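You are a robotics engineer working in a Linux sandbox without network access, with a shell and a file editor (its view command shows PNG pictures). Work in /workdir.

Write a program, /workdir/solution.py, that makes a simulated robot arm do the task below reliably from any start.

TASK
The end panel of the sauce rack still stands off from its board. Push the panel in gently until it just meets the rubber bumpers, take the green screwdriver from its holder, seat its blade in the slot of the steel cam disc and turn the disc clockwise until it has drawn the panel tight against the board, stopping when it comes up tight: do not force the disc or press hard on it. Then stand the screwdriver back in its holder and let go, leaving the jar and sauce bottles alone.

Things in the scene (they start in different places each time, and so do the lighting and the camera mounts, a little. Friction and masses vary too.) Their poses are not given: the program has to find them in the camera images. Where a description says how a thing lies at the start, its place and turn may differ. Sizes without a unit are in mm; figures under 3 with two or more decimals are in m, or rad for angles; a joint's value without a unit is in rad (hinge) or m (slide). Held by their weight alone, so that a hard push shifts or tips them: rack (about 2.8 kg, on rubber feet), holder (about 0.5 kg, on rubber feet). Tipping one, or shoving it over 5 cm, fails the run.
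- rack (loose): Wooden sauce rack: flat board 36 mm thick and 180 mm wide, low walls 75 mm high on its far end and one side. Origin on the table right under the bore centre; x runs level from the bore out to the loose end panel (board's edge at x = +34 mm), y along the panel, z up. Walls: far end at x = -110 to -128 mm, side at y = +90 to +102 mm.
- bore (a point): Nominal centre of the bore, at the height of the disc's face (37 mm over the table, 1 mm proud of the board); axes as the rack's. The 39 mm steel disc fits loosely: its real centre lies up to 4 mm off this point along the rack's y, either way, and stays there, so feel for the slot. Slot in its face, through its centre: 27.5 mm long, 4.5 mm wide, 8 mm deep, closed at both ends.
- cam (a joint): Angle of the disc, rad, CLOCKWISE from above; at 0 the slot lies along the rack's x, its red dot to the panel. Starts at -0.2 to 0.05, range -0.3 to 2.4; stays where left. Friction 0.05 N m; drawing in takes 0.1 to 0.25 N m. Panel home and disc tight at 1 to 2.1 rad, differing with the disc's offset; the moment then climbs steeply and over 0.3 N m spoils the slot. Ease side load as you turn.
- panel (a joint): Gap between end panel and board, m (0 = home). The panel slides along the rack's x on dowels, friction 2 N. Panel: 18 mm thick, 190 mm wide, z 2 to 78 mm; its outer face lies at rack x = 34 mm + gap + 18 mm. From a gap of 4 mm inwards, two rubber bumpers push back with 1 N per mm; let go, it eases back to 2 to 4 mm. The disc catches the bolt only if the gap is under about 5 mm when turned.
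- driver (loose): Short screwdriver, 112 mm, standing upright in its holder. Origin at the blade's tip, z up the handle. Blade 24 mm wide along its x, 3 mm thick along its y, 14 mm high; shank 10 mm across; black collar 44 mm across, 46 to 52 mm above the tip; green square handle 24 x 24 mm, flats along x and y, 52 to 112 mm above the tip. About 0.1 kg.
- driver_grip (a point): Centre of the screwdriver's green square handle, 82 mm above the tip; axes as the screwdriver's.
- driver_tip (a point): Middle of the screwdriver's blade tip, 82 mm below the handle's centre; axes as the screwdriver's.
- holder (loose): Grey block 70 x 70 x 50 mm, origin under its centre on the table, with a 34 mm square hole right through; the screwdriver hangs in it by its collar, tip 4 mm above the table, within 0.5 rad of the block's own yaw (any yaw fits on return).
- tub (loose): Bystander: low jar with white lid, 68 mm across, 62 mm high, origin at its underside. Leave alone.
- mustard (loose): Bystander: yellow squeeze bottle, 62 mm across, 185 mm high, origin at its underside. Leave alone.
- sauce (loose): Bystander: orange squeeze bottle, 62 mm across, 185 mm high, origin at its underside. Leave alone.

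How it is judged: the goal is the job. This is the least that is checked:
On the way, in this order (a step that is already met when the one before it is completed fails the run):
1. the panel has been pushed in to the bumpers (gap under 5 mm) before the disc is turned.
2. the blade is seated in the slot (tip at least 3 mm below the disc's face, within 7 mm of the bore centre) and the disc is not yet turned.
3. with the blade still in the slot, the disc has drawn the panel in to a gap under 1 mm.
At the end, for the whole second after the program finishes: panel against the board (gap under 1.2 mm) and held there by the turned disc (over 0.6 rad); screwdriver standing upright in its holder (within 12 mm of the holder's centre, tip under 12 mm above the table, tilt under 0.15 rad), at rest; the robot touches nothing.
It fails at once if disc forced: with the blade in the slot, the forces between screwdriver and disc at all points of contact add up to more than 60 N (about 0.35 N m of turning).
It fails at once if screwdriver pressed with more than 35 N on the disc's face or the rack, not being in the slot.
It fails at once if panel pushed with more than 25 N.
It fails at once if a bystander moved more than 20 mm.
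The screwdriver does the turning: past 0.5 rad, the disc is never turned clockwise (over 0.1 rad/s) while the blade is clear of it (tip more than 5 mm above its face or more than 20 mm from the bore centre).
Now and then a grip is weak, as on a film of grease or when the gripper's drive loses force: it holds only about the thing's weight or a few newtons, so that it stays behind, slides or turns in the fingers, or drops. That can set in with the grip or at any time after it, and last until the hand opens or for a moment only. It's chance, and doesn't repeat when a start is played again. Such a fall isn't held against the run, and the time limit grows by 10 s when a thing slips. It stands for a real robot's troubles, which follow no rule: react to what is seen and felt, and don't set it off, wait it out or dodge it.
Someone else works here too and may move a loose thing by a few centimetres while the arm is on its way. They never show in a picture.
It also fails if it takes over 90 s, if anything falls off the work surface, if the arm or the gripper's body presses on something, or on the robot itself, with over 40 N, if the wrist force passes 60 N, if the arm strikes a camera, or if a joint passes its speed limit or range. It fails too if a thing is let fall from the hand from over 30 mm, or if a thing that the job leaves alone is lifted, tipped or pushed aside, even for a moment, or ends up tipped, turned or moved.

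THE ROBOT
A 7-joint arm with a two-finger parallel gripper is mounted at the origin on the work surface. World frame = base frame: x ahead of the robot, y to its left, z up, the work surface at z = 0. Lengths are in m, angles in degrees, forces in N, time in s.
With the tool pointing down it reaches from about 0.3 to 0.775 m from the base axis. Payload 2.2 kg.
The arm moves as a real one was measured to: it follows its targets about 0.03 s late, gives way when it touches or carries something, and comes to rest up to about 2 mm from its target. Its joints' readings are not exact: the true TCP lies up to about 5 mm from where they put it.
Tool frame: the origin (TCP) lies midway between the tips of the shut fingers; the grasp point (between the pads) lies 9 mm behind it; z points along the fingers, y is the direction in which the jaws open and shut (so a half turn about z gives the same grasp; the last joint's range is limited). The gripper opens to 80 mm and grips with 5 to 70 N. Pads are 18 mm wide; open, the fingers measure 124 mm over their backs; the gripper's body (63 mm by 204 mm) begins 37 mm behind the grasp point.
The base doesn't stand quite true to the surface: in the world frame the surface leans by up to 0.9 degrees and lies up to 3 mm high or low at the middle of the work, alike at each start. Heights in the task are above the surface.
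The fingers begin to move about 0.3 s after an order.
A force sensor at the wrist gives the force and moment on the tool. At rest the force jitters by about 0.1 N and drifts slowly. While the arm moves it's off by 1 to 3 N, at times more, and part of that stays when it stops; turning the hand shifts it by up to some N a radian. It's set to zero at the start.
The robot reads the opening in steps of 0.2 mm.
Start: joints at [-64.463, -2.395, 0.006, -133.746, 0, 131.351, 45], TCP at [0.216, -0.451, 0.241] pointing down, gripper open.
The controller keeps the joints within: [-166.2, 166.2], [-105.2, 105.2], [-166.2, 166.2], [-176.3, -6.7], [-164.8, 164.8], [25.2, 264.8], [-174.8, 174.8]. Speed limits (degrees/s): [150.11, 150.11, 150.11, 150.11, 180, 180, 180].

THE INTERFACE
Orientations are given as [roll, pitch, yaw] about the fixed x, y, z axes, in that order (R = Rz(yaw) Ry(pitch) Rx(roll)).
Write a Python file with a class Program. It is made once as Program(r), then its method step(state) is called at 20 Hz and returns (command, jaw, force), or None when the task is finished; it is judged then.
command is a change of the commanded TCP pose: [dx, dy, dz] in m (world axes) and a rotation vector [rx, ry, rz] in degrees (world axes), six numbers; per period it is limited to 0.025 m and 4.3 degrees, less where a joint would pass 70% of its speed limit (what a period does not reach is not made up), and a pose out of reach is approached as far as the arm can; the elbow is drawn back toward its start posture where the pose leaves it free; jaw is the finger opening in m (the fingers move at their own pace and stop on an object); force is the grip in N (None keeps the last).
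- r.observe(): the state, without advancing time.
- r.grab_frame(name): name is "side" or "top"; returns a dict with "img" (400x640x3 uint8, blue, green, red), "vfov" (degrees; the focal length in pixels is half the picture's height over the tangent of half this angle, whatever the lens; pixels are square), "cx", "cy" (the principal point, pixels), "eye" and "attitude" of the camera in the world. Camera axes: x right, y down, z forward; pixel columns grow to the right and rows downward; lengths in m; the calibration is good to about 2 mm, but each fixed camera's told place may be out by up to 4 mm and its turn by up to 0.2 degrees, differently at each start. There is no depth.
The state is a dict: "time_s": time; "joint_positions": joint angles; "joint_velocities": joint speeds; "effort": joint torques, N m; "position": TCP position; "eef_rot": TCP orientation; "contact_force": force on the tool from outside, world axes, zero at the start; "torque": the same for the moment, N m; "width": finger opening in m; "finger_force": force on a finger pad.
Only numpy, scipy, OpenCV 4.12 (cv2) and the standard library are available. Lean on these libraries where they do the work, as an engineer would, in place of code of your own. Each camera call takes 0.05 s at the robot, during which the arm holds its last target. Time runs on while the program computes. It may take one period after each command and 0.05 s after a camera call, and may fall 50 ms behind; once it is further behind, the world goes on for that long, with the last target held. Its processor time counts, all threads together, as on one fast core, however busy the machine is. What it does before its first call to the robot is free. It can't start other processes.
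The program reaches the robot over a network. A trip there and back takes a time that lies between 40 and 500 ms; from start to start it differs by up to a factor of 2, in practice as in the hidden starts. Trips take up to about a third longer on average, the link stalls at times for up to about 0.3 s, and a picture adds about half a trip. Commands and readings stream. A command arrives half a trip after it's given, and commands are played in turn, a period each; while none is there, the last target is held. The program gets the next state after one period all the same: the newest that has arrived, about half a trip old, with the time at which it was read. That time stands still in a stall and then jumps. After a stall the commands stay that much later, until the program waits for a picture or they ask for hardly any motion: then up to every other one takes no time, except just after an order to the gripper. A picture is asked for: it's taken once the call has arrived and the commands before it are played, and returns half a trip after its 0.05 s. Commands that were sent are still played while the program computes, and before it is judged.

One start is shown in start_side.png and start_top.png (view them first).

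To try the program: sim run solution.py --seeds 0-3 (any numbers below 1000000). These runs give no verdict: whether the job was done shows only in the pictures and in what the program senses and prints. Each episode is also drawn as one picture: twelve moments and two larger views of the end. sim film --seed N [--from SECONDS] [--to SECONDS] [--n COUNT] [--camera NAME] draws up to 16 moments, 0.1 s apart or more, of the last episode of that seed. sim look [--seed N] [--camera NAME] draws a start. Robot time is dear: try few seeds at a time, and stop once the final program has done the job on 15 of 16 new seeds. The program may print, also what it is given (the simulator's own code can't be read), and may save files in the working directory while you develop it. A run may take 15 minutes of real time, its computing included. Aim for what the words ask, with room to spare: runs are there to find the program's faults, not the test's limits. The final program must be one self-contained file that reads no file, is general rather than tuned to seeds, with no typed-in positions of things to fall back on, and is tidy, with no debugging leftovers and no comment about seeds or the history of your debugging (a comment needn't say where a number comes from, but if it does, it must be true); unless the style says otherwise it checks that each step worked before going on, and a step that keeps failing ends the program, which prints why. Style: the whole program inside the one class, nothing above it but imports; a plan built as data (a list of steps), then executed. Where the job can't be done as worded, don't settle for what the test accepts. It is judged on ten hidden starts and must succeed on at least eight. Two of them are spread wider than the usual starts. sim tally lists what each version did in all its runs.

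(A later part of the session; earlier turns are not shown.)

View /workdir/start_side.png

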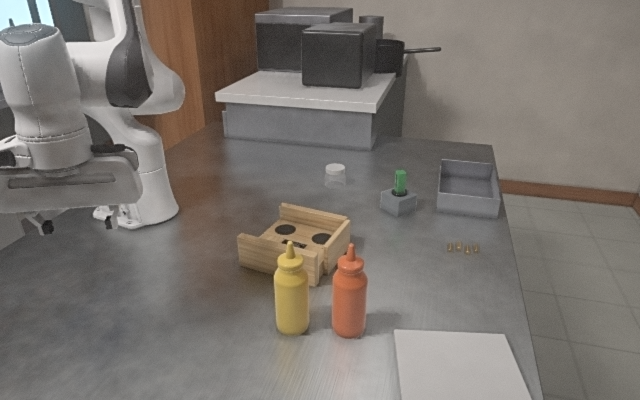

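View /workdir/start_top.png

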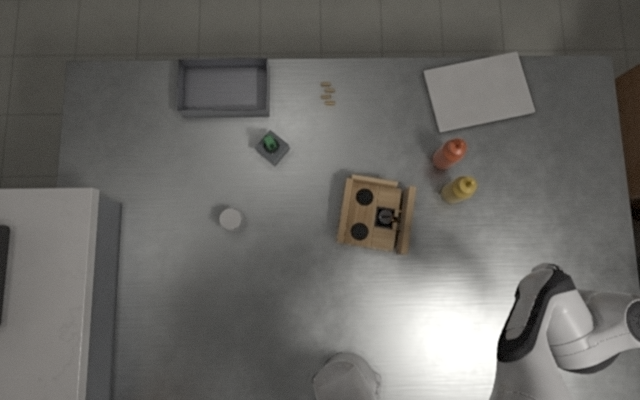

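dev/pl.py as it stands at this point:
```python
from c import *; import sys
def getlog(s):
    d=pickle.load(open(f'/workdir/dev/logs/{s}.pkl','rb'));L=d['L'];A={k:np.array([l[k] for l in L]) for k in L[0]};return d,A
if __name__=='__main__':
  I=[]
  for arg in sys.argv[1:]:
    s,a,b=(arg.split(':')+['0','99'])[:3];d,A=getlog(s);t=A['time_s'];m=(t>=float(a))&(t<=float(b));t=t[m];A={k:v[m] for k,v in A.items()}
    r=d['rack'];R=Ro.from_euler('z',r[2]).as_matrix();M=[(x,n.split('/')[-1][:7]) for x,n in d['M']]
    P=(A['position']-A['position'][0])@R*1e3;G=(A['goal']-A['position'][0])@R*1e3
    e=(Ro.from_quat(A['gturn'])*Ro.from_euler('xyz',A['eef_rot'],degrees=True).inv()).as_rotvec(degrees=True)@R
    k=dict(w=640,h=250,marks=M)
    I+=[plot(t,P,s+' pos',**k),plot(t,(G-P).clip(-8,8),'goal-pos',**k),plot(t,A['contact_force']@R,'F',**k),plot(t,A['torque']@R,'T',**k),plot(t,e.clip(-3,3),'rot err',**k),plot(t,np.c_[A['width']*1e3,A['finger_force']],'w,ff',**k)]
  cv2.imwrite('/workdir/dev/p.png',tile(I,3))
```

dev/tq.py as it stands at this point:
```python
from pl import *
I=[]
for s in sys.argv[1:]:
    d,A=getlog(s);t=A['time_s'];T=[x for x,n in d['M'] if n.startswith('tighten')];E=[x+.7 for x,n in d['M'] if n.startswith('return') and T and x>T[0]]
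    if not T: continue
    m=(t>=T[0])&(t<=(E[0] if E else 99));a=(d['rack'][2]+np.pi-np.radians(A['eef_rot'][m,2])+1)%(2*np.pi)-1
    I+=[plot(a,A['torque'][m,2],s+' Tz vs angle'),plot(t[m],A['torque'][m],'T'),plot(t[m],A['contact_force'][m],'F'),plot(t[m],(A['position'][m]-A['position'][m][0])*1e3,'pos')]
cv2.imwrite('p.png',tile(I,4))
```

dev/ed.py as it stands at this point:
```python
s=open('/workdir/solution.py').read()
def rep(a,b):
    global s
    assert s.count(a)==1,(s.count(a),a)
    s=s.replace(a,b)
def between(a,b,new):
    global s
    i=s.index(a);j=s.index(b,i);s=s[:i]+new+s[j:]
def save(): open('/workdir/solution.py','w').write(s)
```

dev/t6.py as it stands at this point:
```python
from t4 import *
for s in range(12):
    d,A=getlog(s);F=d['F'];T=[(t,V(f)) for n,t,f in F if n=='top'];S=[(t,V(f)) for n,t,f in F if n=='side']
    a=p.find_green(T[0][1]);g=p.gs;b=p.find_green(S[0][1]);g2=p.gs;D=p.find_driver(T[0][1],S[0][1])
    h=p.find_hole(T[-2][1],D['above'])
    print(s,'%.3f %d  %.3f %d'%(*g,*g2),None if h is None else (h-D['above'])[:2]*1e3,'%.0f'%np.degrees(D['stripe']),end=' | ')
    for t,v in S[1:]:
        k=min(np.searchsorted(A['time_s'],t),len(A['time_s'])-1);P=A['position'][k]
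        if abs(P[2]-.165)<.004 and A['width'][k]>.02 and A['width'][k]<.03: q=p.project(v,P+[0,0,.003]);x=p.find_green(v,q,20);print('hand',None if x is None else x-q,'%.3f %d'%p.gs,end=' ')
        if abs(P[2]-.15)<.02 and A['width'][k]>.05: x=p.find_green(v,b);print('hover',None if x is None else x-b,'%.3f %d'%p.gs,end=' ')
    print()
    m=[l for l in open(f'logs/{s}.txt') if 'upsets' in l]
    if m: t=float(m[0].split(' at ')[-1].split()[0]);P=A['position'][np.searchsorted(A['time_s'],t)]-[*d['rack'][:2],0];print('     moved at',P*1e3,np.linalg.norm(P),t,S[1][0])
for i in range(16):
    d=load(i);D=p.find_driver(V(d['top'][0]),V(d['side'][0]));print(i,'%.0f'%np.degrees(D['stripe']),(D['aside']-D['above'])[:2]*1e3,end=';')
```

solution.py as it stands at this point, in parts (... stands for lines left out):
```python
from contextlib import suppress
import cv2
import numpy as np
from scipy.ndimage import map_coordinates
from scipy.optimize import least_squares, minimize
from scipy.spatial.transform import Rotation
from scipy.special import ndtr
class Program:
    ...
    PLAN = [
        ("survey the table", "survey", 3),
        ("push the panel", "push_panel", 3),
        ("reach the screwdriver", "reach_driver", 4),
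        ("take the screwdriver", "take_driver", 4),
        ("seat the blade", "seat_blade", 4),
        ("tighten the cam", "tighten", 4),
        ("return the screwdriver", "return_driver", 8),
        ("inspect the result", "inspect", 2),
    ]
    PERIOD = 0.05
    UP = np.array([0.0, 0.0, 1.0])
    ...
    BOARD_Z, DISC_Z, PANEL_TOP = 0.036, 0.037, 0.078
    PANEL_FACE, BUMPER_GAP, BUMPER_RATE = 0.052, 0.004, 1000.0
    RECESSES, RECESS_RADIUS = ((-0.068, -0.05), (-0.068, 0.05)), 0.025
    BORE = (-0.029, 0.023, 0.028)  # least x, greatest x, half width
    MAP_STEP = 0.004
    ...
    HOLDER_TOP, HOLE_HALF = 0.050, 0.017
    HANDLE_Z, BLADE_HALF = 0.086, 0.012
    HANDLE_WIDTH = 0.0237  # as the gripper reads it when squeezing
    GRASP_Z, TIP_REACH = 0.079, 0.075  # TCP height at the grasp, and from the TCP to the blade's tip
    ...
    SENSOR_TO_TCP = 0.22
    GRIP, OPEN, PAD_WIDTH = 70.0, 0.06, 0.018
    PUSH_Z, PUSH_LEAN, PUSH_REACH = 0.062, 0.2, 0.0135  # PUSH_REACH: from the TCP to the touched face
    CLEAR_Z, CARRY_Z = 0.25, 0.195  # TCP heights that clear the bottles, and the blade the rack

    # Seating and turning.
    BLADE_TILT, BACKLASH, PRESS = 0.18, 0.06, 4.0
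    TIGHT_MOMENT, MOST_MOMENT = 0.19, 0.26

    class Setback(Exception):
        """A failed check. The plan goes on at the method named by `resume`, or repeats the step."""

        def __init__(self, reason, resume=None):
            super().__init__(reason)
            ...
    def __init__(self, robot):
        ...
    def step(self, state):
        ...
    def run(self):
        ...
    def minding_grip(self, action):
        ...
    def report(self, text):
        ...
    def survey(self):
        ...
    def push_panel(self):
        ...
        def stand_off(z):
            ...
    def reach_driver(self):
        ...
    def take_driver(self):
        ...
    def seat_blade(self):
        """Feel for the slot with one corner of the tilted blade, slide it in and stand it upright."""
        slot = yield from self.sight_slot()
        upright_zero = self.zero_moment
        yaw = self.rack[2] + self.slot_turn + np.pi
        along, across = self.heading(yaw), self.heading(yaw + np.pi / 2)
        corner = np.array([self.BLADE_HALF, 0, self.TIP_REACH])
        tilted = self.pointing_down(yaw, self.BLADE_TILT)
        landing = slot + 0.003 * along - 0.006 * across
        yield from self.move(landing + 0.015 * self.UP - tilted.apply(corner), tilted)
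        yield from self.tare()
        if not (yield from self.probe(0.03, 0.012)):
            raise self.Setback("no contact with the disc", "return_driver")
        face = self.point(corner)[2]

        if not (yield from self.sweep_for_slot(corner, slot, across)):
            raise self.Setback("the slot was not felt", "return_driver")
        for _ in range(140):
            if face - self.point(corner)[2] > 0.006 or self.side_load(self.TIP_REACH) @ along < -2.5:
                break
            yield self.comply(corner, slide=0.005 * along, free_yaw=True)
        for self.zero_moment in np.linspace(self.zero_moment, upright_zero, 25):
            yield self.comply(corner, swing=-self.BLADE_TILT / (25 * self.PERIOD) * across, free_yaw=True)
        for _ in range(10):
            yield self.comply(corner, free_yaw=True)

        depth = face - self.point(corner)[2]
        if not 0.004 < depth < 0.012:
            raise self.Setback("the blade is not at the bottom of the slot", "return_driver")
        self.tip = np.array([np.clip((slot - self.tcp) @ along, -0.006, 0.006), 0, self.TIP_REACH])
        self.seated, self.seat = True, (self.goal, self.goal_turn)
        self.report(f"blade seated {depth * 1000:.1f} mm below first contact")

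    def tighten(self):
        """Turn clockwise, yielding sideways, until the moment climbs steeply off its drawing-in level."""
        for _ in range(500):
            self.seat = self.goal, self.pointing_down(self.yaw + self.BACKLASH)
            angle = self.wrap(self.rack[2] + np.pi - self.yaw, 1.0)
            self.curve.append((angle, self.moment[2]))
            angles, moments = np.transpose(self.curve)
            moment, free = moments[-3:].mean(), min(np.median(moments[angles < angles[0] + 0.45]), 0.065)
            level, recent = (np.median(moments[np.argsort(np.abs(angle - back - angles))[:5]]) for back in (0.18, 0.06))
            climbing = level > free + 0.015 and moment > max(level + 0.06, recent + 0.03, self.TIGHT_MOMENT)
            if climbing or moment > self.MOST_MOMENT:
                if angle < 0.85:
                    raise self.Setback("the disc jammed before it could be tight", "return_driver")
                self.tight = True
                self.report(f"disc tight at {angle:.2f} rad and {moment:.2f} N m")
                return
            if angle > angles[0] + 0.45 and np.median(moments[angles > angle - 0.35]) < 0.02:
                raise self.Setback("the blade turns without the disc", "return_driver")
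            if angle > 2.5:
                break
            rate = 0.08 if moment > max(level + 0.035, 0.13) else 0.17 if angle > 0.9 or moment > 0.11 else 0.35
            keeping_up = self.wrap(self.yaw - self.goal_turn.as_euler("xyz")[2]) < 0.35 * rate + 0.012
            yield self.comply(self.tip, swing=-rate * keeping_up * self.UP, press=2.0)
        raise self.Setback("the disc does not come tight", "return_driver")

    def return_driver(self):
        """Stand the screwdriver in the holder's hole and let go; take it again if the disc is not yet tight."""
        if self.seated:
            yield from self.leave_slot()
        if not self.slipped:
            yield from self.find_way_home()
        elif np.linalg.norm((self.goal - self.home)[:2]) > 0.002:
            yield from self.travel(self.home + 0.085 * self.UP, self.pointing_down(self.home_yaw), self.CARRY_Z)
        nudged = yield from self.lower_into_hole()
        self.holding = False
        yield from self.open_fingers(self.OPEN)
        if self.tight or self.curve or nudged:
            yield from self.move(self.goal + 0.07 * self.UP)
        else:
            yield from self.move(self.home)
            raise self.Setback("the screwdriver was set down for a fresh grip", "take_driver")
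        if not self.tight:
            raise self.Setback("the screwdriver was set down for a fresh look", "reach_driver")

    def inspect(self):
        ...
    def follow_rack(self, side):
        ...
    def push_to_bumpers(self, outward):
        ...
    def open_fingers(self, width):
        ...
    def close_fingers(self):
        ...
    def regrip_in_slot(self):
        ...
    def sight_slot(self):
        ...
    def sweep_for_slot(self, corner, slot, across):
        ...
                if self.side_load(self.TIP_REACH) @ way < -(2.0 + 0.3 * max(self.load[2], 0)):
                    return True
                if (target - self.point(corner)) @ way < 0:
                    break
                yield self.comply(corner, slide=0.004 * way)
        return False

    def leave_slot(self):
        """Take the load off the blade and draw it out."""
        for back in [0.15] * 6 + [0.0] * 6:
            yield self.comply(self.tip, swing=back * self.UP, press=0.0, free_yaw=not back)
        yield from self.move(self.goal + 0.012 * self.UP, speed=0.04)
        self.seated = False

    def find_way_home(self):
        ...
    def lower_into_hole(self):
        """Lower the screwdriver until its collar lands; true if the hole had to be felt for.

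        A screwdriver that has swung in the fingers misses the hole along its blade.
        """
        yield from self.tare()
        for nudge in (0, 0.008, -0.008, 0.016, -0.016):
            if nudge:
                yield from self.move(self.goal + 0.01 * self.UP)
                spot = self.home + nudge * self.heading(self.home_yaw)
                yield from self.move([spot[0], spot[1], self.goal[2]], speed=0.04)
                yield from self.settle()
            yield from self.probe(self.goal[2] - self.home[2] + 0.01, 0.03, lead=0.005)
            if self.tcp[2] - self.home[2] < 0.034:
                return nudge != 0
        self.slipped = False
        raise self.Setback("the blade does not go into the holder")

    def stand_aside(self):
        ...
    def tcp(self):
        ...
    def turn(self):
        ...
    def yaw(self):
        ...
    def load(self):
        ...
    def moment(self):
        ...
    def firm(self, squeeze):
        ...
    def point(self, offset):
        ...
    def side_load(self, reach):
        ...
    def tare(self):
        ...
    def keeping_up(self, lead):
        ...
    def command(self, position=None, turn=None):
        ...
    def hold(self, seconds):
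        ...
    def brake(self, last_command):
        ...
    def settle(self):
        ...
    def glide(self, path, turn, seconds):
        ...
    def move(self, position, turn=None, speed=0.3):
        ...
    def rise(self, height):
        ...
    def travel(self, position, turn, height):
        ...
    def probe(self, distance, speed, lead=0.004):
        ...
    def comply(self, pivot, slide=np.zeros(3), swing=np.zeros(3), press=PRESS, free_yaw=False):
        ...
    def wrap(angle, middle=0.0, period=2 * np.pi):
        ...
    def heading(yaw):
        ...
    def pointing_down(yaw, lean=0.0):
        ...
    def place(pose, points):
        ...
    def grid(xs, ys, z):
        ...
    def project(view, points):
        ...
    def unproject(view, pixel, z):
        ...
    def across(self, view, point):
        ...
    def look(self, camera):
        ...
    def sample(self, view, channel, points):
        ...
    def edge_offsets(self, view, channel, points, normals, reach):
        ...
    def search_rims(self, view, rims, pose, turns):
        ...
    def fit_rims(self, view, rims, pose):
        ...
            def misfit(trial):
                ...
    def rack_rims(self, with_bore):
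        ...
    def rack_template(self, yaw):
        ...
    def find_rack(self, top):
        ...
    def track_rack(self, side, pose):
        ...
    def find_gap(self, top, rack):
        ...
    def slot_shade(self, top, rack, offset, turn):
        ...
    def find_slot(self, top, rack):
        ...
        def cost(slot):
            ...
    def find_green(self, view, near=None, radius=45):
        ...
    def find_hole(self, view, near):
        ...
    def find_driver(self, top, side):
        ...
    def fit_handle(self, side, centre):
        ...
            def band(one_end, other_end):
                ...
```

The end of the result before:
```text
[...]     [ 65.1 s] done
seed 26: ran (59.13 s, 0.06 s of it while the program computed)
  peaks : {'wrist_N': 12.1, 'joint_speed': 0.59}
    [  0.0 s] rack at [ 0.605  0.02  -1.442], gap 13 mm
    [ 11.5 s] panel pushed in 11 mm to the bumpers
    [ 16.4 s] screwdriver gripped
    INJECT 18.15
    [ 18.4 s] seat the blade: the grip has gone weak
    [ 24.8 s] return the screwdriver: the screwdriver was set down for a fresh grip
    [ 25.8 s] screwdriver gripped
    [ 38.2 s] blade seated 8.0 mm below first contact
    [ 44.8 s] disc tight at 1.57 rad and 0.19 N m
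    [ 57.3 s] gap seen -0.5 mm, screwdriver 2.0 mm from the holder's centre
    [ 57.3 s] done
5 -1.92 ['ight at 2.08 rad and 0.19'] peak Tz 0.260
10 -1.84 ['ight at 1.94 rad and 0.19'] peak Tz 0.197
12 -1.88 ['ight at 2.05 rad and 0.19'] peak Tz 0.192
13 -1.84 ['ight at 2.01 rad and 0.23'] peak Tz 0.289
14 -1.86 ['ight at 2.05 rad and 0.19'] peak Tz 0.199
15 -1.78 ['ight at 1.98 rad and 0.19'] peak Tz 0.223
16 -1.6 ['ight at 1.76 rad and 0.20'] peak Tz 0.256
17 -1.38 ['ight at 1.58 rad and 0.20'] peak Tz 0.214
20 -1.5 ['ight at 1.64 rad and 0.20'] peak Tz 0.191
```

```bash
cd /workdir/dev; cat > tq.py <<'E'
from pl import *
import re
I=[]
for s in sys.argv[1:]:
    d,A=getlog(s);t=A['time_s'];txt=open(f'logs/{s}.txt').read()
    a=re.findall(r'\[ *([\d.]+) s\] blade seated',txt);b=re.findall(r'\[ *([\d.]+) s\] disc tight',txt)
    if not(a and b): continue
    m=(t>=float(a[-1]))&(t<=float(b[-1])+1.2);an=(d['rack'][2]+np.pi-np.radians(A['eef_rot'][m,2])+1)%(2*np.pi)-1
    I+=[plot(an,A['torque'][m,2],s+' Tz max %.3f'%A['torque'][m,2].max())]
cv2.imwrite('p.png',tile(I,4))
E
python3 tq.py 5 10 12 13 14 15 16 17 21 23 25 26
```

View /workdir/dev/p.png

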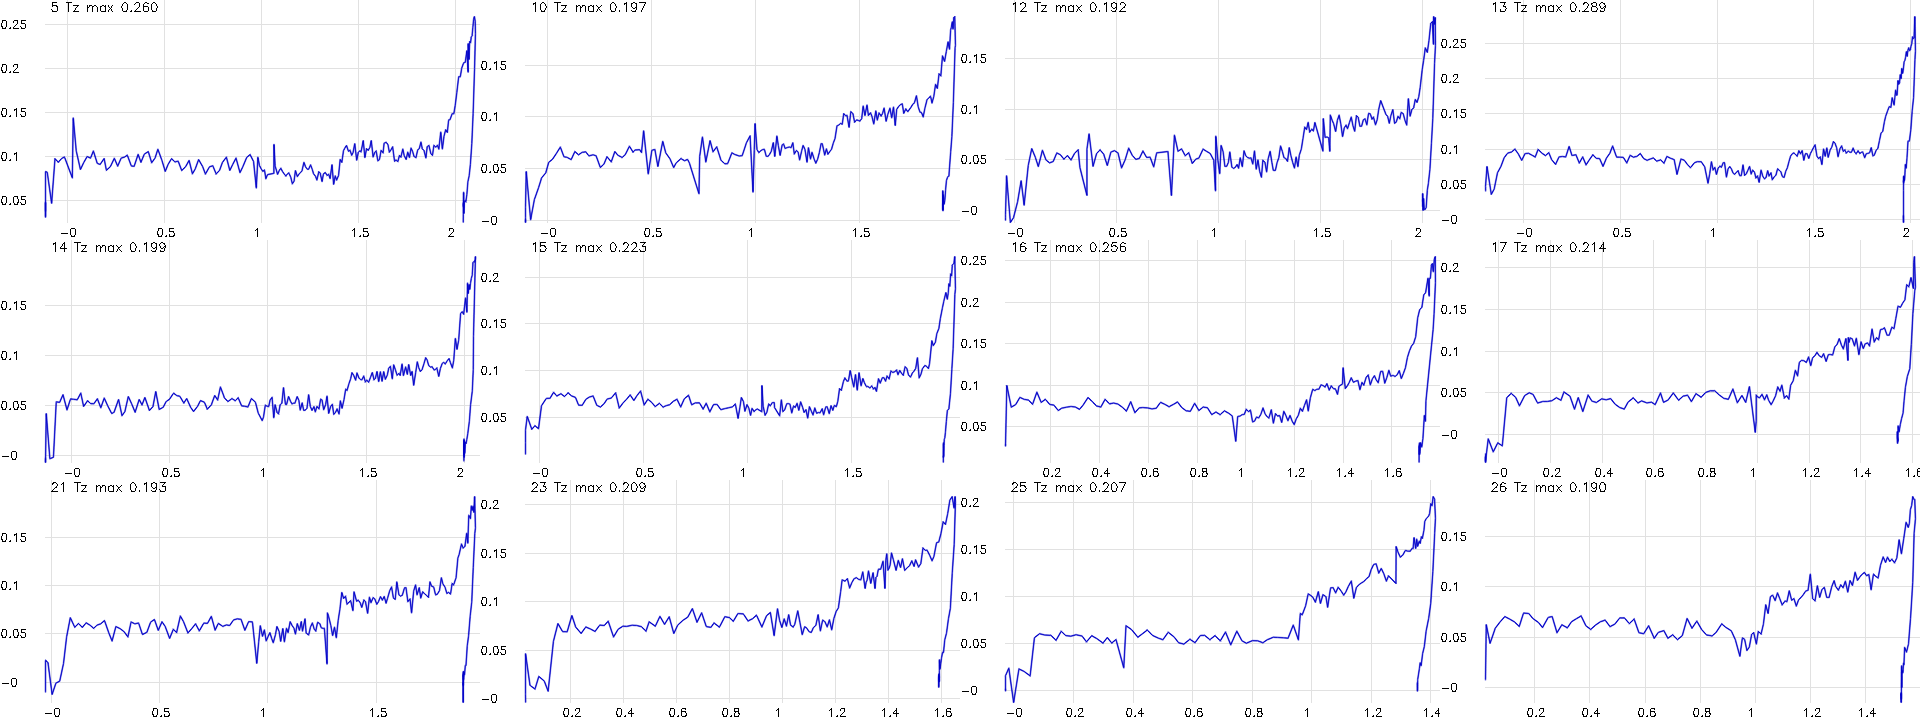

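```bash
cd /workdir; python3 - <<'E'
import sys;sys.path.insert(0,'dev')
from ed import *
between('    def tighten','    def return_driver','''    def tighten(self):
        """Turn clockwise, yielding sideways, until the moment climbs steeply off its drawing-in level."""
        readings = []
        for _ in range(500):
            self.seat = self.goal, self.pointing_down(self.yaw + self.BACKLASH)
            angle = self.wrap(self.rack[2] + np.pi - self.yaw, 1.0)
            readings.append(self.moment[2])
            if not self.curve or angle > self.curve[-1][0]:
                self.curve.append((angle, readings[-1]))
            turned = angle - self.curve[0][0]
            moment, recent, level = np.mean(readings[-3:]), self.moment_at(angle - 0.06), self.moment_at(angle - 0.18)

            # The sensor's zero wanders as the hand turns; the disc's free friction shows by how much.
            if turned > 0.45:
                self.free = min(self.free, level)
                if level < 0.025 - 0.015 * turned:
                    raise self.Setback("the blade turns without the disc", "return_driver")
            actual = moment + np.clip(self.DISC_FRICTION - self.free, 0, 0.035)
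            climbing = level > self.free + 0.015 and moment > max(level + 0.06, recent + 0.04)
            if actual > (self.TIGHT_MOMENT if climbing else self.MOST_MOMENT):
                if angle < 0.85:
                    raise self.Setback("the disc jammed before it could be tight", "return_driver")
                self.tight = True
                self.report(f"disc tight at {angle:.2f} rad and {actual:.2f} N m")
                return
            if angle > 2.5:
                break

            rate = 0.08 if actual > 0.13 and moment > level + 0.035 else 0.17 if angle > 0.9 or actual > 0.11 else 0.35
            keeping_up = self.wrap(self.yaw - self.goal_turn.as_euler("xyz")[2]) < 0.35 * rate + 0.012
            yield self.comply(self.tip, swing=-rate * keeping_up * self.UP, press=2.0)
        raise self.Setback("the disc does not come tight", "return_driver")

''')
rep('''    def leave_slot(self)''','''    def moment_at(self, angle):
        """The moment it took to turn the disc around an earlier angle."""
        angles, moments = np.transpose(self.curve)
        return np.median(moments[np.argsort(np.abs(angles - angle))[:7]])

    def leave_slot(self)''')
rep('''        self.seated, self.seat = True, (self.goal, self.goal_turn)
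''','''        self.seated, self.seat, self.free = True, (self.goal, self.goal_turn), self.DISC_FRICTION + 0.015
''')
rep('    TIGHT_MOMENT, MOST_MOMENT = 0.19, 0.26','    DISC_FRICTION, TIGHT_MOMENT, MOST_MOMENT = 0.05, 0.19, 0.26')
rep('''            yield from self.probe(self.goal[2] - self.home[2] + 0.01, 0.03, lead=0.005)
''','''            if not (yield from self.probe(self.goal[2] - self.home[2] - 0.012, 0.04, lead=0.007)):
                yield from self.probe(0.022, 0.02)
''')
save()
E
cat solution.py
```

```text
from contextlib import suppress

import cv2
import numpy as np
from scipy.ndimage import map_coordinates
from scipy.optimize import least_squares, minimize
from scipy.spatial.transform import Rotation
from scipy.special import ndtr


class Program:
    """Push the rack's panel to its bumpers, tighten the cam with the screwdriver, put the tool back.

    Lengths are in m and angles in rad. A pose on the table is (x, y, yaw). Every action is a
    generator that yields one robot command per period and raises Setback if its check fails.
    """

    # Each step: its name, the method that does it, and how often it may fail.
    PLAN = [
        ("survey the table", "survey", 3),
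        ("push the panel", "push_panel", 3),
        ("reach the screwdriver", "reach_driver", 4),
        ("take the screwdriver", "take_driver", 4),
        ("seat the blade", "seat_blade", 4),
        ("tighten the cam", "tighten", 4),
        ("return the screwdriver", "return_driver", 8),
        ("inspect the result", "inspect", 2),
    ]

    PERIOD = 0.05
    UP = np.array([0.0, 0.0, 1.0])

    # The rack, in its own frame.
    BOARD_Z, DISC_Z, PANEL_TOP = 0.036, 0.037, 0.078
    PANEL_FACE, BUMPER_GAP, BUMPER_RATE = 0.052, 0.004, 1000.0
    RECESSES, RECESS_RADIUS = ((-0.068, -0.05), (-0.068, 0.05)), 0.025
    BORE = (-0.029, 0.023, 0.028)  # least x, greatest x, half width
    MAP_STEP = 0.004

    # The screwdriver and its holder.
    HOLDER_TOP, HOLE_HALF = 0.050, 0.017
    HANDLE_Z, BLADE_HALF = 0.086, 0.012
    HANDLE_WIDTH = 0.0237  # as the gripper reads it when squeezing
    GRASP_Z, TIP_REACH = 0.079, 0.075  # TCP height at the grasp, and from the TCP to the blade's tip

    # The hand.
    SENSOR_TO_TCP = 0.22
    GRIP, OPEN, PAD_WIDTH = 70.0, 0.06, 0.018
    PUSH_Z, PUSH_LEAN, PUSH_REACH = 0.062, 0.2, 0.0135  # PUSH_REACH: from the TCP to the touched face
    CLEAR_Z, CARRY_Z = 0.25, 0.195  # TCP heights that clear the bottles, and the blade the rack

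    # Seating and turning.
    BLADE_TILT, BACKLASH, PRESS = 0.18, 0.06, 4.0
    DISC_FRICTION, TIGHT_MOMENT, MOST_MOMENT = 0.05, 0.19, 0.26

    class Setback(Exception):
        """A failed check. The plan goes on at the method named by `resume`, or repeats the step."""

        def __init__(self, reason, resume=None):
            super().__init__(reason)
            self.resume = resume

    # ---------------------------------------------------------------- executive

    def __init__(self, robot):
        cv2.setNumThreads(1)
        self.rack_templates = [(yaw, self.rack_template(yaw)) for yaw in np.radians(np.arange(-180, 180, 10))]
        self.robot = robot
        self.state = robot.observe()
        self.goal, self.goal_turn = self.tcp, self.turn
        self.jaw = self.OPEN
        self.holding = self.slipped = self.seated = self.tight = False
        self.hole, self.curve = None, []
        self.job = self.run()

    def step(self, state):
        self.state = state
        return next(self.job, None)

    def run(self):
        """Work through the plan, repeating a step or going back when a check fails."""
        methods = [method for _, method, _ in self.PLAN]
        failures = dict.fromkeys(methods, 0)
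        index = 0
        while index < len(self.PLAN):
            name, method, allowed = self.PLAN[index]
            try:
                yield from self.minding_grip(getattr(self, method)())
                index += 1
            except self.Setback as setback:
                self.report(f"{name}: {setback}")
                failures[method] += 1
                if failures[method] >= allowed:
                    self.report(f"giving up: could not {name}")
                    if self.holding and method != "return_driver":
                        with suppress(self.Setback):
                            yield from self.return_driver()
                    return
                index = methods.index(setback.resume or method)
        self.report("done")

    def minding_grip(self, action):
        """Run an action, breaking it off if the grip weakens or the screwdriver leaves the hand.

        Only the slot and the holder bear the screwdriver, so the fingers are opened nowhere else.
        """
        for command in action:
            yield command
            if not self.holding or self.firm(self.squeeze):
                continue
            if self.state["width"] < self.HANDLE_WIDTH / 2:
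                self.holding = self.seated = False
                yield from self.brake(command)
                raise self.Setback("the screwdriver has left the hand", "inspect" if self.tight else "reach_driver")
            if self.seated:
                yield from self.regrip_in_slot()
                raise self.Setback("the grip went weak and was taken afresh")
            if not self.slipped:
                self.slipped = True
                yield from self.brake(command)
                raise self.Setback("the grip has gone weak", "return_driver")

    def report(self, text):
        print(f"[{self.state['time_s']:5.1f} s] {text}")

    # -------------------------------------------------------------------- steps

    def survey(self):
        """Find the rack, its gap, the slot and the screwdriver while the arm is out of the picture."""
        yield self.command()
        tops, side = [self.look("top") for _ in range(3)], self.look("side")
        self.rack, seen = self.find_rack(tops[0])
        if seen < 0.6:
            raise self.Setback("the rack is not visible from above")
        self.rack_aside, seen = self.track_rack(side, self.rack)
        if seen < 0.25:
            raise self.Setback("the rack is not visible from the side")
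        self.side_eye = side["eye"]
        self.gap = np.mean([self.find_gap(top, self.rack) for top in tops])
        self.slot_y, slot_turn = np.mean([self.find_slot(top, self.rack) for top in tops], axis=0)
        self.slot_turn = np.clip(slot_turn, -0.03, 0.18)
        self.driver = self.find_driver(tops[-1], side)
        self.report(f"rack at {self.rack.round(3)}, gap {self.gap * 1000:.0f} mm")

    def push_panel(self):
        """Push with the shut fingers, leaning away from the bottles, until the bumpers are felt."""
        def stand_off(z):
            position = self.place(self.rack, [self.PANEL_FACE + self.gap + self.PUSH_REACH + 0.015, 0, z])
            return position, self.pointing_down(self.rack[2] + np.pi, self.PUSH_LEAN)

        self.jaw = 0.0
        yield from self.travel(*stand_off(0.125), self.CLEAR_Z)
        self.follow_rack(self.look("side"))
        yield from self.move(*stand_off(self.PANEL_TOP + 0.012))
        yield from self.tare()
        if (yield from self.probe(self.goal[2] - self.PUSH_Z, 0.03)):
            raise self.Setback("the fingers came down on something")

        outward = self.heading(self.rack[2])
        yield from self.tare()
        bumpers, slid = yield from self.push_to_bumpers(outward)
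        yield from self.move(self.goal + 0.012 * outward)
        yield from self.rise(0.15)
        self.gap = max(self.gap - slid, self.BUMPER_GAP)
        if bumpers is None or self.gap > self.BUMPER_GAP + 0.003:
            raise self.Setback("the panel did not reach the bumpers")

        # Felt against seen: this is how far the arm's readings and the top camera disagree.
        self.follow_rack(self.look("side"))
        seen = self.place(self.rack, [self.PANEL_FACE + self.BUMPER_GAP + self.PUSH_REACH, 0, 0])
        self.hand_eye = ((bumpers - seen) @ outward) * outward
        self.report(f"panel pushed in {slid * 1000:.0f} mm to the bumpers")

    def reach_driver(self):
        """Put the open fingers around the handle's striped flats, which lie parallel to the blade."""
        self.jaw = self.OPEN
        driver, self.driver = self.driver, None
        if driver is None:
            yield from self.stand_aside()
            top = self.look("top")
            driver = self.find_driver(top, self.look("side"))
            if self.curve:
                rack, _ = self.find_rack(top)
                self.slot_turn = min(np.arange(-2.4, 0.3, 0.02), key=lambda turn: self.slot_shade(top, rack, self.slot_y, turn))
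                self.curve = []
        if driver is None or (self.hole is not None and np.linalg.norm(driver["above"] - self.hole) > 0.06):
            raise self.Setback("the screwdriver is not seen standing in its holder")
        self.hole, self.side_shift = driver["above"], driver["aside"] - driver["above"]
        self.home = driver["above"] + self.hand_eye
        self.home += 0.5 * ((driver["aside"] - self.home) @ driver["across"]) * driver["across"]
        self.home[2] = self.GRASP_Z
        self.home_yaw = self.wrap(driver["stripe"] + np.pi / 2, 0.5, np.pi)

        yield from self.travel(self.home + 0.066 * self.UP, self.pointing_down(self.home_yaw), 0.15)
        yield from self.settle()
        pixel = self.find_green(self.look("side"), driver["pixel"])
        if pixel is None or np.linalg.norm(pixel - driver["pixel"]) > 1.5:
            raise self.Setback("the screwdriver has been moved")
        yield from self.move(self.home, speed=0.12)

    def take_driver(self):
        """Close on the handle until the pads lie flat and firm on it, and lift it out.

        A handle caught askew stays so, and shows in the opening: the hand is turned by that much,
        the other way if that made it worse.
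        """
        sense, last_skew = -np.sign(self.home_yaw), np.inf
        for _ in range(6):
            yield from self.close_fingers()
            skew = np.clip((self.state["width"] - self.HANDLE_WIDTH) / self.PAD_WIDTH, 0, 0.3)
            if self.firm(0.98 * self.GRIP) and skew < 0.055:
                self.holding, self.slipped, self.squeeze = True, False, self.state["finger_force"]
                self.report("screwdriver gripped")
                yield from self.rise(self.CARRY_Z)
                return
            if self.state["width"] < self.HANDLE_WIDTH / 2:
                break
            self.report(f"gripping again: {self.state['width'] * 1000:.1f} mm, {self.state['finger_force']:.0f} N")
            yield from self.open_fingers(0.042)
            if skew >= 0.055:
                sense, last_skew = sense if skew < last_skew else -sense, skew
                self.home_yaw += sense * skew
                yield from self.move(self.goal, self.pointing_down(self.home_yaw))
        yield from self.open_fingers(self.OPEN)
        raise self.Setback("no firm grip on the handle", "reach_driver")

    def seat_blade(self):
        """Feel for the slot with one corner of the tilted blade, slide it in and stand it upright."""
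        slot = yield from self.sight_slot()
        upright_zero = self.zero_moment
        yaw = self.rack[2] + self.slot_turn + np.pi
        along, across = self.heading(yaw), self.heading(yaw + np.pi / 2)
        corner = np.array([self.BLADE_HALF, 0, self.TIP_REACH])
        tilted = self.pointing_down(yaw, self.BLADE_TILT)
        landing = slot + 0.003 * along - 0.006 * across
        yield from self.move(landing + 0.015 * self.UP - tilted.apply(corner), tilted)
        yield from self.tare()
        if not (yield from self.probe(0.03, 0.012)):
            raise self.Setback("no contact with the disc", "return_driver")
        face = self.point(corner)[2]

        if not (yield from self.sweep_for_slot(corner, slot, across)):
            raise self.Setback("the slot was not felt", "return_driver")
        for _ in range(140):
            if face - self.point(corner)[2] > 0.006 or self.side_load(self.TIP_REACH) @ along < -2.5:
                break
            yield self.comply(corner, slide=0.005 * along, free_yaw=True)
        for self.zero_moment in np.linspace(self.zero_moment, upright_zero, 25):
            yield self.comply(corner, swing=-self.BLADE_TILT / (25 * self.PERIOD) * across, free_yaw=True)
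        for _ in range(10):
            yield self.comply(corner, free_yaw=True)

        depth = face - self.point(corner)[2]
        if not 0.004 < depth < 0.012:
            raise self.Setback("the blade is not at the bottom of the slot", "return_driver")
        self.tip = np.array([np.clip((slot - self.tcp) @ along, -0.006, 0.006), 0, self.TIP_REACH])
        self.seated, self.seat, self.free = True, (self.goal, self.goal_turn), self.DISC_FRICTION + 0.015
        self.report(f"blade seated {depth * 1000:.1f} mm below first contact")

    def tighten(self):
        """Turn clockwise, yielding sideways, until the moment climbs steeply off its drawing-in level."""
        readings = []
        for _ in range(500):
            self.seat = self.goal, self.pointing_down(self.yaw + self.BACKLASH)
            angle = self.wrap(self.rack[2] + np.pi - self.yaw, 1.0)
            readings.append(self.moment[2])
            if not self.curve or angle > self.curve[-1][0]:
                self.curve.append((angle, readings[-1]))
            turned = angle - self.curve[0][0]
            moment, recent, level = np.mean(readings[-3:]), self.moment_at(angle - 0.06), self.moment_at(angle - 0.18)

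            # The sensor's zero wanders as the hand turns; the disc's free friction shows by how much.
            if turned > 0.45:
                self.free = min(self.free, level)
                if level < 0.025 - 0.015 * turned:
                    raise self.Setback("the blade turns without the disc", "return_driver")
            actual = moment + np.clip(self.DISC_FRICTION - self.free, 0, 0.035)
            climbing = level > self.free + 0.015 and moment > max(level + 0.06, recent + 0.04)
            if actual > (self.TIGHT_MOMENT if climbing else self.MOST_MOMENT):
                if angle < 0.85:
                    raise self.Setback("the disc jammed before it could be tight", "return_driver")
                self.tight = True
                self.report(f"disc tight at {angle:.2f} rad and {actual:.2f} N m")
                return
            if angle > 2.5:
                break

            rate = 0.08 if actual > 0.13 and moment > level + 0.035 else 0.17 if angle > 0.9 or actual > 0.11 else 0.35
            keeping_up = self.wrap(self.yaw - self.goal_turn.as_euler("xyz")[2]) < 0.35 * rate + 0.012
            yield self.comply(self.tip, swing=-rate * keeping_up * self.UP, press=2.0)
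        raise self.Setback("the disc does not come tight", "return_driver")

    def return_driver(self):
        """Stand the screwdriver in the holder's hole and let go; take it again if the disc is not yet tight."""
        if self.seated:
            yield from self.leave_slot()
        if not self.slipped:
            yield from self.find_way_home()
        elif np.linalg.norm((self.goal - self.home)[:2]) > 0.002:
            yield from self.travel(self.home + 0.085 * self.UP, self.pointing_down(self.home_yaw), self.CARRY_Z)
        nudged = yield from self.lower_into_hole()
        self.holding = False
        yield from self.open_fingers(self.OPEN)
        if self.tight or self.curve or nudged:
< truncated lines 305-566 >
...t(np.ceil(max(seconds, 1.25 * np.linalg.norm(swing), 0.1) / self.PERIOD))
        for share in (1 - np.cos(np.pi * np.arange(1, count + 1) / count)) / 2:
            yield self.command(path(share), Rotation.from_euler("xyz", start + share * swing))

    def move(self, position, turn=None, speed=0.3):
        """Move in a straight line."""
        start, span = self.goal, position - self.goal
        distance = np.linalg.norm(span)
        seconds = max(np.pi / 2 * distance / speed, 2.2 * distance ** 0.5)
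        yield from self.glide(lambda share: start + share * span, self.goal_turn if turn is None else turn, seconds)

    def rise(self, height):
        if self.goal[2] < height - 0.01:
            yield from self.move([*self.goal[:2], height])

    def travel(self, position, turn, height):
        """Go up to a safe height, across, and down to a pose."""
        yield from self.rise(height)
        yield from self.move([*position[:2], max(height, position[2])], turn, speed=0.35)
        if position[2] < height:
            yield from self.move(position)

    def probe(self, distance, speed, lead=0.004):
        """Go down by up to `distance`; true if contact stopped the hand."""
        floor = self.goal[2] - distance
        for _ in range(200):
            if self.load[2] > 3.0:
                return True
            if self.goal[2] <= floor and self.tcp[2] + self.rest_error[2] < floor + 0.0015:
                return False
            drop = min(speed * self.PERIOD, self.goal[2] - floor) * self.keeping_up(lead)
            yield self.command(self.goal - max(drop, 0) * self.UP)
        return False

    def comply(self, pivot, slide=np.zeros(3), swing=np.zeros(3), press=PRESS, free_yaw=False):
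        """One period in contact: slide and swing about a tool point, pressing down and yielding sideways."""
        side = self.side_load(self.TIP_REACH) * [1, 1, 0]
        if slide.any():
            side -= (side @ slide) * slide / (slide @ slide)
        velocity = slide + np.clip(0.0012 * side, -0.005, 0.005) + 0.0006 * (self.load[2] - press) * self.UP
        if free_yaw:
            swing = swing + np.clip(1.0 * (self.moment @ self.turn.apply(-self.UP)), -0.1, 0.1) * self.UP
        turn = Rotation.from_rotvec(swing * self.PERIOD) * self.goal_turn
        return self.command(self.goal + velocity * self.PERIOD + self.goal_turn.apply(pivot) - turn.apply(pivot), turn)

    # ----------------------------------------------------------------- geometry

    @staticmethod
    def wrap(angle, middle=0.0, period=2 * np.pi):
        return (angle - middle + period / 2) % period - period / 2 + middle

    @staticmethod
    def heading(yaw):
        return np.array([np.cos(yaw), np.sin(yaw), 0.0])

    @staticmethod
    def pointing_down(yaw, lean=0.0):
        """Hand orientation, with the wrist leaning toward the tool's x."""
        return Rotation.from_euler("xyz", [np.pi, lean, yaw])

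    @staticmethod
    def place(pose, points):
        """World coordinates of points given in the frame of a pose."""
        c, s = np.cos(pose[2]), np.sin(pose[2])
        return np.asarray(points) @ np.array([[c, s, 0], [-s, c, 0], [0, 0, 1]]) + [pose[0], pose[1], 0]

    @staticmethod
    def grid(xs, ys, z):
        x, y = np.meshgrid(xs, ys)
        return np.stack([x, y, np.full_like(x, z)], axis=-1)

    @staticmethod
    def project(view, points):
        local = (np.asarray(points) - view["eye"]) @ view["axes"]
        return local[..., :2] / local[..., 2:] * view["focal"] + view["centre"]

    @staticmethod
    def unproject(view, pixel, z):
        ray = view["axes"] @ np.append((pixel - view["centre"]) / view["focal"], 1)
        return view["eye"] + ray * (z - view["eye"][2]) / ray[2]

    def across(self, view, point):
        """The level direction square to a camera's line of sight to a point."""
        toward = view["eye"] - point
        return self.heading(np.arctan2(toward[1], toward[0]) + np.pi / 2)

    # --------------------------------------------------------------- perception

    def look(self, camera):
        """One picture, with its camera model and the colour channels the fits use."""
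        frame = self.robot.grab_frame(camera)
        blue, green, red = cv2.split(frame["img"].astype(np.float32))
        total = blue + green + red + 30
        return {"eye": np.asarray(frame["eye"]),
                "axes": Rotation.from_euler("xyz", frame["attitude"], degrees=True).as_matrix(),
                "focal": red.shape[0] / 2 / np.tan(np.radians(frame["vfov"] / 2)),
                "centre": np.array([frame["cx"], frame["cy"]]),
                "red": red, "grey": total / 3, "brown": red - blue, "warm": (red - blue) / total,
                "green": green - (red + blue) / 2, "leaf": (green - np.maximum(red, blue)) / total}

    def sample(self, view, channel, points):
        pixels = self.project(view, points)
        return map_coordinates(view[channel], [pixels[..., 1], pixels[..., 0]], order=1, mode="nearest")

    def edge_offsets(self, view, channel, points, normals, reach):
        """Distance along each normal to a channel's steepest rise, and its values before and after."""
        steps = np.arange(-reach - 0.003, reach + 0.0031, 0.0005)
        profile = self.sample(view, channel, points[:, None] + steps[:, None] * normals[:, None])
        low, high = profile[:, :-12], profile[:, 12:]
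        rows, best = np.arange(len(points)), (high - low).argmax(axis=1)
        return steps[6:-6][best], low[rows, best], high[rows, best]

    def search_rims(self, view, rims, pose, turns):
        """The pose within 6 cm of a guess that best puts dark inside the rims and light outside, and its contrast."""
        points, normals = rims
        span = np.arange(-0.06, 0.061, 0.004)
        shifts = self.grid(span, span, 0).reshape(-1, 1, 3)
        matches = []
        for turn in turns:
            trial = pose + [0, 0, turn]
            outer, inner = (self.sample(view, "red", self.place(trial, (points + side * normals)[::2]) + shifts) + 10
                            for side in (0.007, -0.007))
            score = np.clip(np.log(outer / inner), -0.3, 0.3).mean(axis=1)
            matches.append((score.max(), *(trial + shifts[score.argmax(), 0])))
        return np.array(max(matches)[1:]), max(matches)[0]

    def fit_rims(self, view, rims, pose):
        """Refine a pose on the rims of dark openings; also the share of the rims really seen."""
        points, normals = rims
        for reach in (0.008, 0.004, 0.003):
            world, outward = self.place(pose, points), self.place((0, 0, pose[2]), normals)
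            offset, low, high = self.edge_offsets(view, "red", world, outward, reach)
            found, good = world + offset[:, None] * outward, high > 1.15 * low + 2
            if good.sum() < 10:
                return pose, 0.0

            def misfit(trial):
                return ((self.place(trial, points) - found) * outward).sum(axis=1)[good]

            pose = least_squares(misfit, pose, loss="cauchy", f_scale=reach / 4, x_scale=[1, 1, 15]).x
        return pose, (np.abs(misfit(pose)) < 0.0015).sum() / len(points)

    def rack_rims(self, with_bore):
        """Points on the rims of the rack's dark openings, and their outward normals."""
        ring = np.array([self.heading(turn) for turn in np.linspace(0, 2 * np.pi, 32, endpoint=False)])
        points = [ring * self.RECESS_RADIUS + [x, y, 0] for x, y in self.RECESSES]
        normals = [ring, ring]
        for along in np.linspace(-0.022, 0.016, 8 if with_bore else 0):
            points.append([[along, -self.BORE[2], 0], [along, self.BORE[2], 0], [self.BORE[0], along + 0.003, 0]])
            normals.append([[0, -1, 0], [0, 1, 0], [-1, 0, 0]])
        return np.vstack(points) + self.BOARD_Z * self.UP, np.vstack(normals)

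    def rack_template(self, yaw):
        """Map of the rack from above: 1 on wood, 0 on its dark openings and around it."""
        span = np.arange(-40, 41) * self.MAP_STEP
        x, y, _ = np.moveaxis(self.place((0, 0, -yaw), self.grid(span, span, 0)), -1, 0)
        wood = (x > -0.128) & (x < 0.034) & (y > -0.09) & (y < 0.102)
        wood &= ~((x > self.BORE[0]) & (x < self.BORE[1]) & (np.abs(y) < self.BORE[2]))
        for centre_x, centre_y in self.RECESSES:
            wood &= np.hypot(x - centre_x, y - centre_y) > self.RECESS_RADIUS
        return wood.astype(np.float32)

    def find_rack(self, top):
        """Search the whole work area for the rack."""
        xs, ys = np.arange(0.1, 0.95, self.MAP_STEP), np.arange(-0.5, 0.6, self.MAP_STEP)
        wood = np.clip(self.sample(top, "warm", self.grid(xs, ys, self.BOARD_Z)), 0.03, 0.13)
        matches = []
        for yaw, template in self.rack_templates:
            _, score, _, (col, row) = cv2.minMaxLoc(cv2.matchTemplate(wood, template, cv2.TM_CCOEFF))
            matches.append((score, xs[col + 40], ys[row + 40], yaw))
        fits = [self.fit_rims(top, self.rack_rims(True), np.array(match[1:])) for match in sorted(matches)[-3:]]
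        return max(fits, key=lambda fit: fit[1])

    def track_rack(self, side, pose):
        """Find the rack's two recesses near a known pose."""
        rims = self.rack_rims(False)
        guess, _ = self.search_rims(side, rims, pose, np.linspace(-0.24, 0.24, 5))
        return self.fit_rims(side, rims, guess)

    def find_gap(self, top, rack):
        """Gap of the panel, from the outline of its outer face."""
        inward, guess = -self.heading(rack[2]), 0.07
        face_hidden = (top["eye"] - self.place(rack, [guess, 0, 0])) @ inward > 0
        points = self.grid([guess], np.linspace(-0.08, 0.08, 25), self.PANEL_TOP if face_hidden else 0.002)[:, 0]
        offset, _, _ = self.edge_offsets(top, "brown", self.place(rack, points), np.tile(inward, (25, 1)), 0.026)
        return guess - np.median(offset) - self.PANEL_FACE

    def slot_shade(self, top, rack, offset, turn):
        """Brightness of a would-be slot against the disc beside it; least for the true one."""
        points = self.grid(np.linspace(-0.012, 0.009, 15), np.linspace(-0.007, 0.007, 15), self.DISC_Z)
        groove = np.exp(-0.5 * (points[..., 1] / 0.0028) ** 2)
        grey = self.sample(top, "grey", self.place(rack, self.place((0, offset, turn), points)))
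        return (grey * (groove - groove.mean())).sum()

    def find_slot(self, top, rack):
        """Offset of the unturned disc along the rack's y, and the slot's angle (anticlockwise)."""
        def cost(slot):
            return self.slot_shade(top, rack, *slot)

        start = min(((y, turn) for y in np.linspace(-0.005, 0.005, 7) for turn in (-0.05, 0.1, 0.25)), key=cost)
        simplex = start + np.array([[0, 0], [0.001, 0], [0, 0.05]])
        return minimize(cost, start, method="Nelder-Mead", options={"initial_simplex": simplex, "maxfev": 50}).x

    def find_green(self, view, near=None, radius=45):
        """Centre (pixels) of the greenest patch, within `radius` of a pixel if one is given; or None."""
        leaf = cv2.GaussianBlur(view["leaf"], (0, 0), 1.0)
        leaf -= np.median(leaf[::8, ::8])
        area = None if near is None else cv2.circle(np.zeros(leaf.shape, np.uint8), np.int32(near), radius, 1, -1)
        _, peak, _, (col, row) = cv2.minMaxLoc(cv2.blur(leaf, (5, 5)), area)
        _, labels, stats, centres = cv2.connectedComponentsWithStats((leaf > 0.3 * peak).astype(np.uint8))
        patch = labels[row, col]
        return centres[patch] if peak > 0.025 and 30 < stats[patch, cv2.CC_STAT_AREA] < 800 else None

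    def find_hole(self, view, near):
        """Centre of the empty holder's hole near a point, or None."""
        normals = np.repeat([self.heading(quarter * np.pi / 2) for quarter in range(4)], 8, axis=0)
        along = np.tile(np.linspace(-0.011, 0.011, 8), 4)[:, None] * np.cross(self.UP, normals)
        rims = (normals * self.HOLE_HALF + along + self.HOLDER_TOP * self.UP, normals)
        guess, contrast = self.search_rims(view, rims, np.array([near[0], near[1], 0]), np.arange(6) * np.pi / 12)
        if contrast < 0.24:
            return None
        pose, _ = self.fit_rims(view, rims, guess)
        return np.array([pose[0], pose[1], near[2]])

    def find_driver(self, top, side):
        """The upright handle as each camera places it and the way its stripe faces, or None."""
        pixel = self.find_green(top)
        if pixel is None:
            return None
        above = self.unproject(top, pixel, self.HANDLE_Z)
        pixel = self.find_green(side, self.project(side, above), 8)
        if pixel is None:
            return None
        stripe, aside = self.fit_handle(side, self.unproject(side, pixel, self.HANDLE_Z))
        return {"above": above, "aside": aside, "across": self.across(side, above), "pixel": pixel, "stripe": stripe}

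    def fit_handle(self, side, centre):
        """Direction in which the upright handle's stripe faces, and `centre` moved onto its axis.

        The profile across the handle (in mm) is matched with two shaded flats, one bearing the
        dark stripe, a glint on the rounded corner between them, and a graded background.
        """
        across = self.across(side, centre)
        u = np.arange(-24.0, 24.5)
        points = centre + u[:, None] / 1000 * across + np.linspace(-0.016, 0.012, 12)[:, None, None] * self.UP
        shift, turn = (values.reshape(-1, 1) for values in
                       np.meshgrid(np.arange(-4, 4.1, 0.5), np.radians(np.arange(-87.5, 90, 4))))
        sin, cos = np.sin(turn), np.cos(turn)
        outline = np.sign(sin) * (7.5 * (np.abs(sin) + cos) + 4.5)
        corner = np.sign(sin) * 11 * (np.abs(sin) - cos)
        likely_shades = np.array([[0.5, -0.5, 0, 0, 0, 0], [-0.45, 0, 1, 0, 0, 0], [0, 0, 0, 0.5, 0, 0]]).T
        misfit = 0
        for channel, blur, weight in (("grey", 1.8, 1), ("green", 4.0, 8)):
            def band(one_end, other_end):
                return np.abs(ndtr((u - shift - one_end) / blur) - ndtr((u - shift - other_end) / blur))

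            striped, plain = band(corner, outline), band(corner, -outline)
            behind = 1 - striped - plain
            shapes = np.stack([striped, plain, -band(12 * sin - 5 * cos, 12 * sin + 5 * cos),
                               band(corner - 1.5, corner + 1.5), behind, behind * u / 24], axis=1)
            shapes = np.concatenate([shapes, np.broadcast_to(likely_shades, (len(shapes), 6, 3))], axis=2)
            profile = np.append(self.sample(side, channel, points).mean(axis=0), np.zeros(3))
            shades = np.linalg.solve(shapes @ shapes.transpose(0, 2, 1), (shapes @ profile)[..., None])
            misfit += weight * (((shapes * shades).sum(axis=1) - profile) ** 2).sum(axis=1)
        best = (misfit * (1 + 0.3 * sin[:, 0] ** 4)).argmin()
        stripe = np.arctan2(across[1], across[0]) - np.pi / 2 + turn[best, 0]
        return stripe, centre + shift[best, 0] / 1000 * across
```

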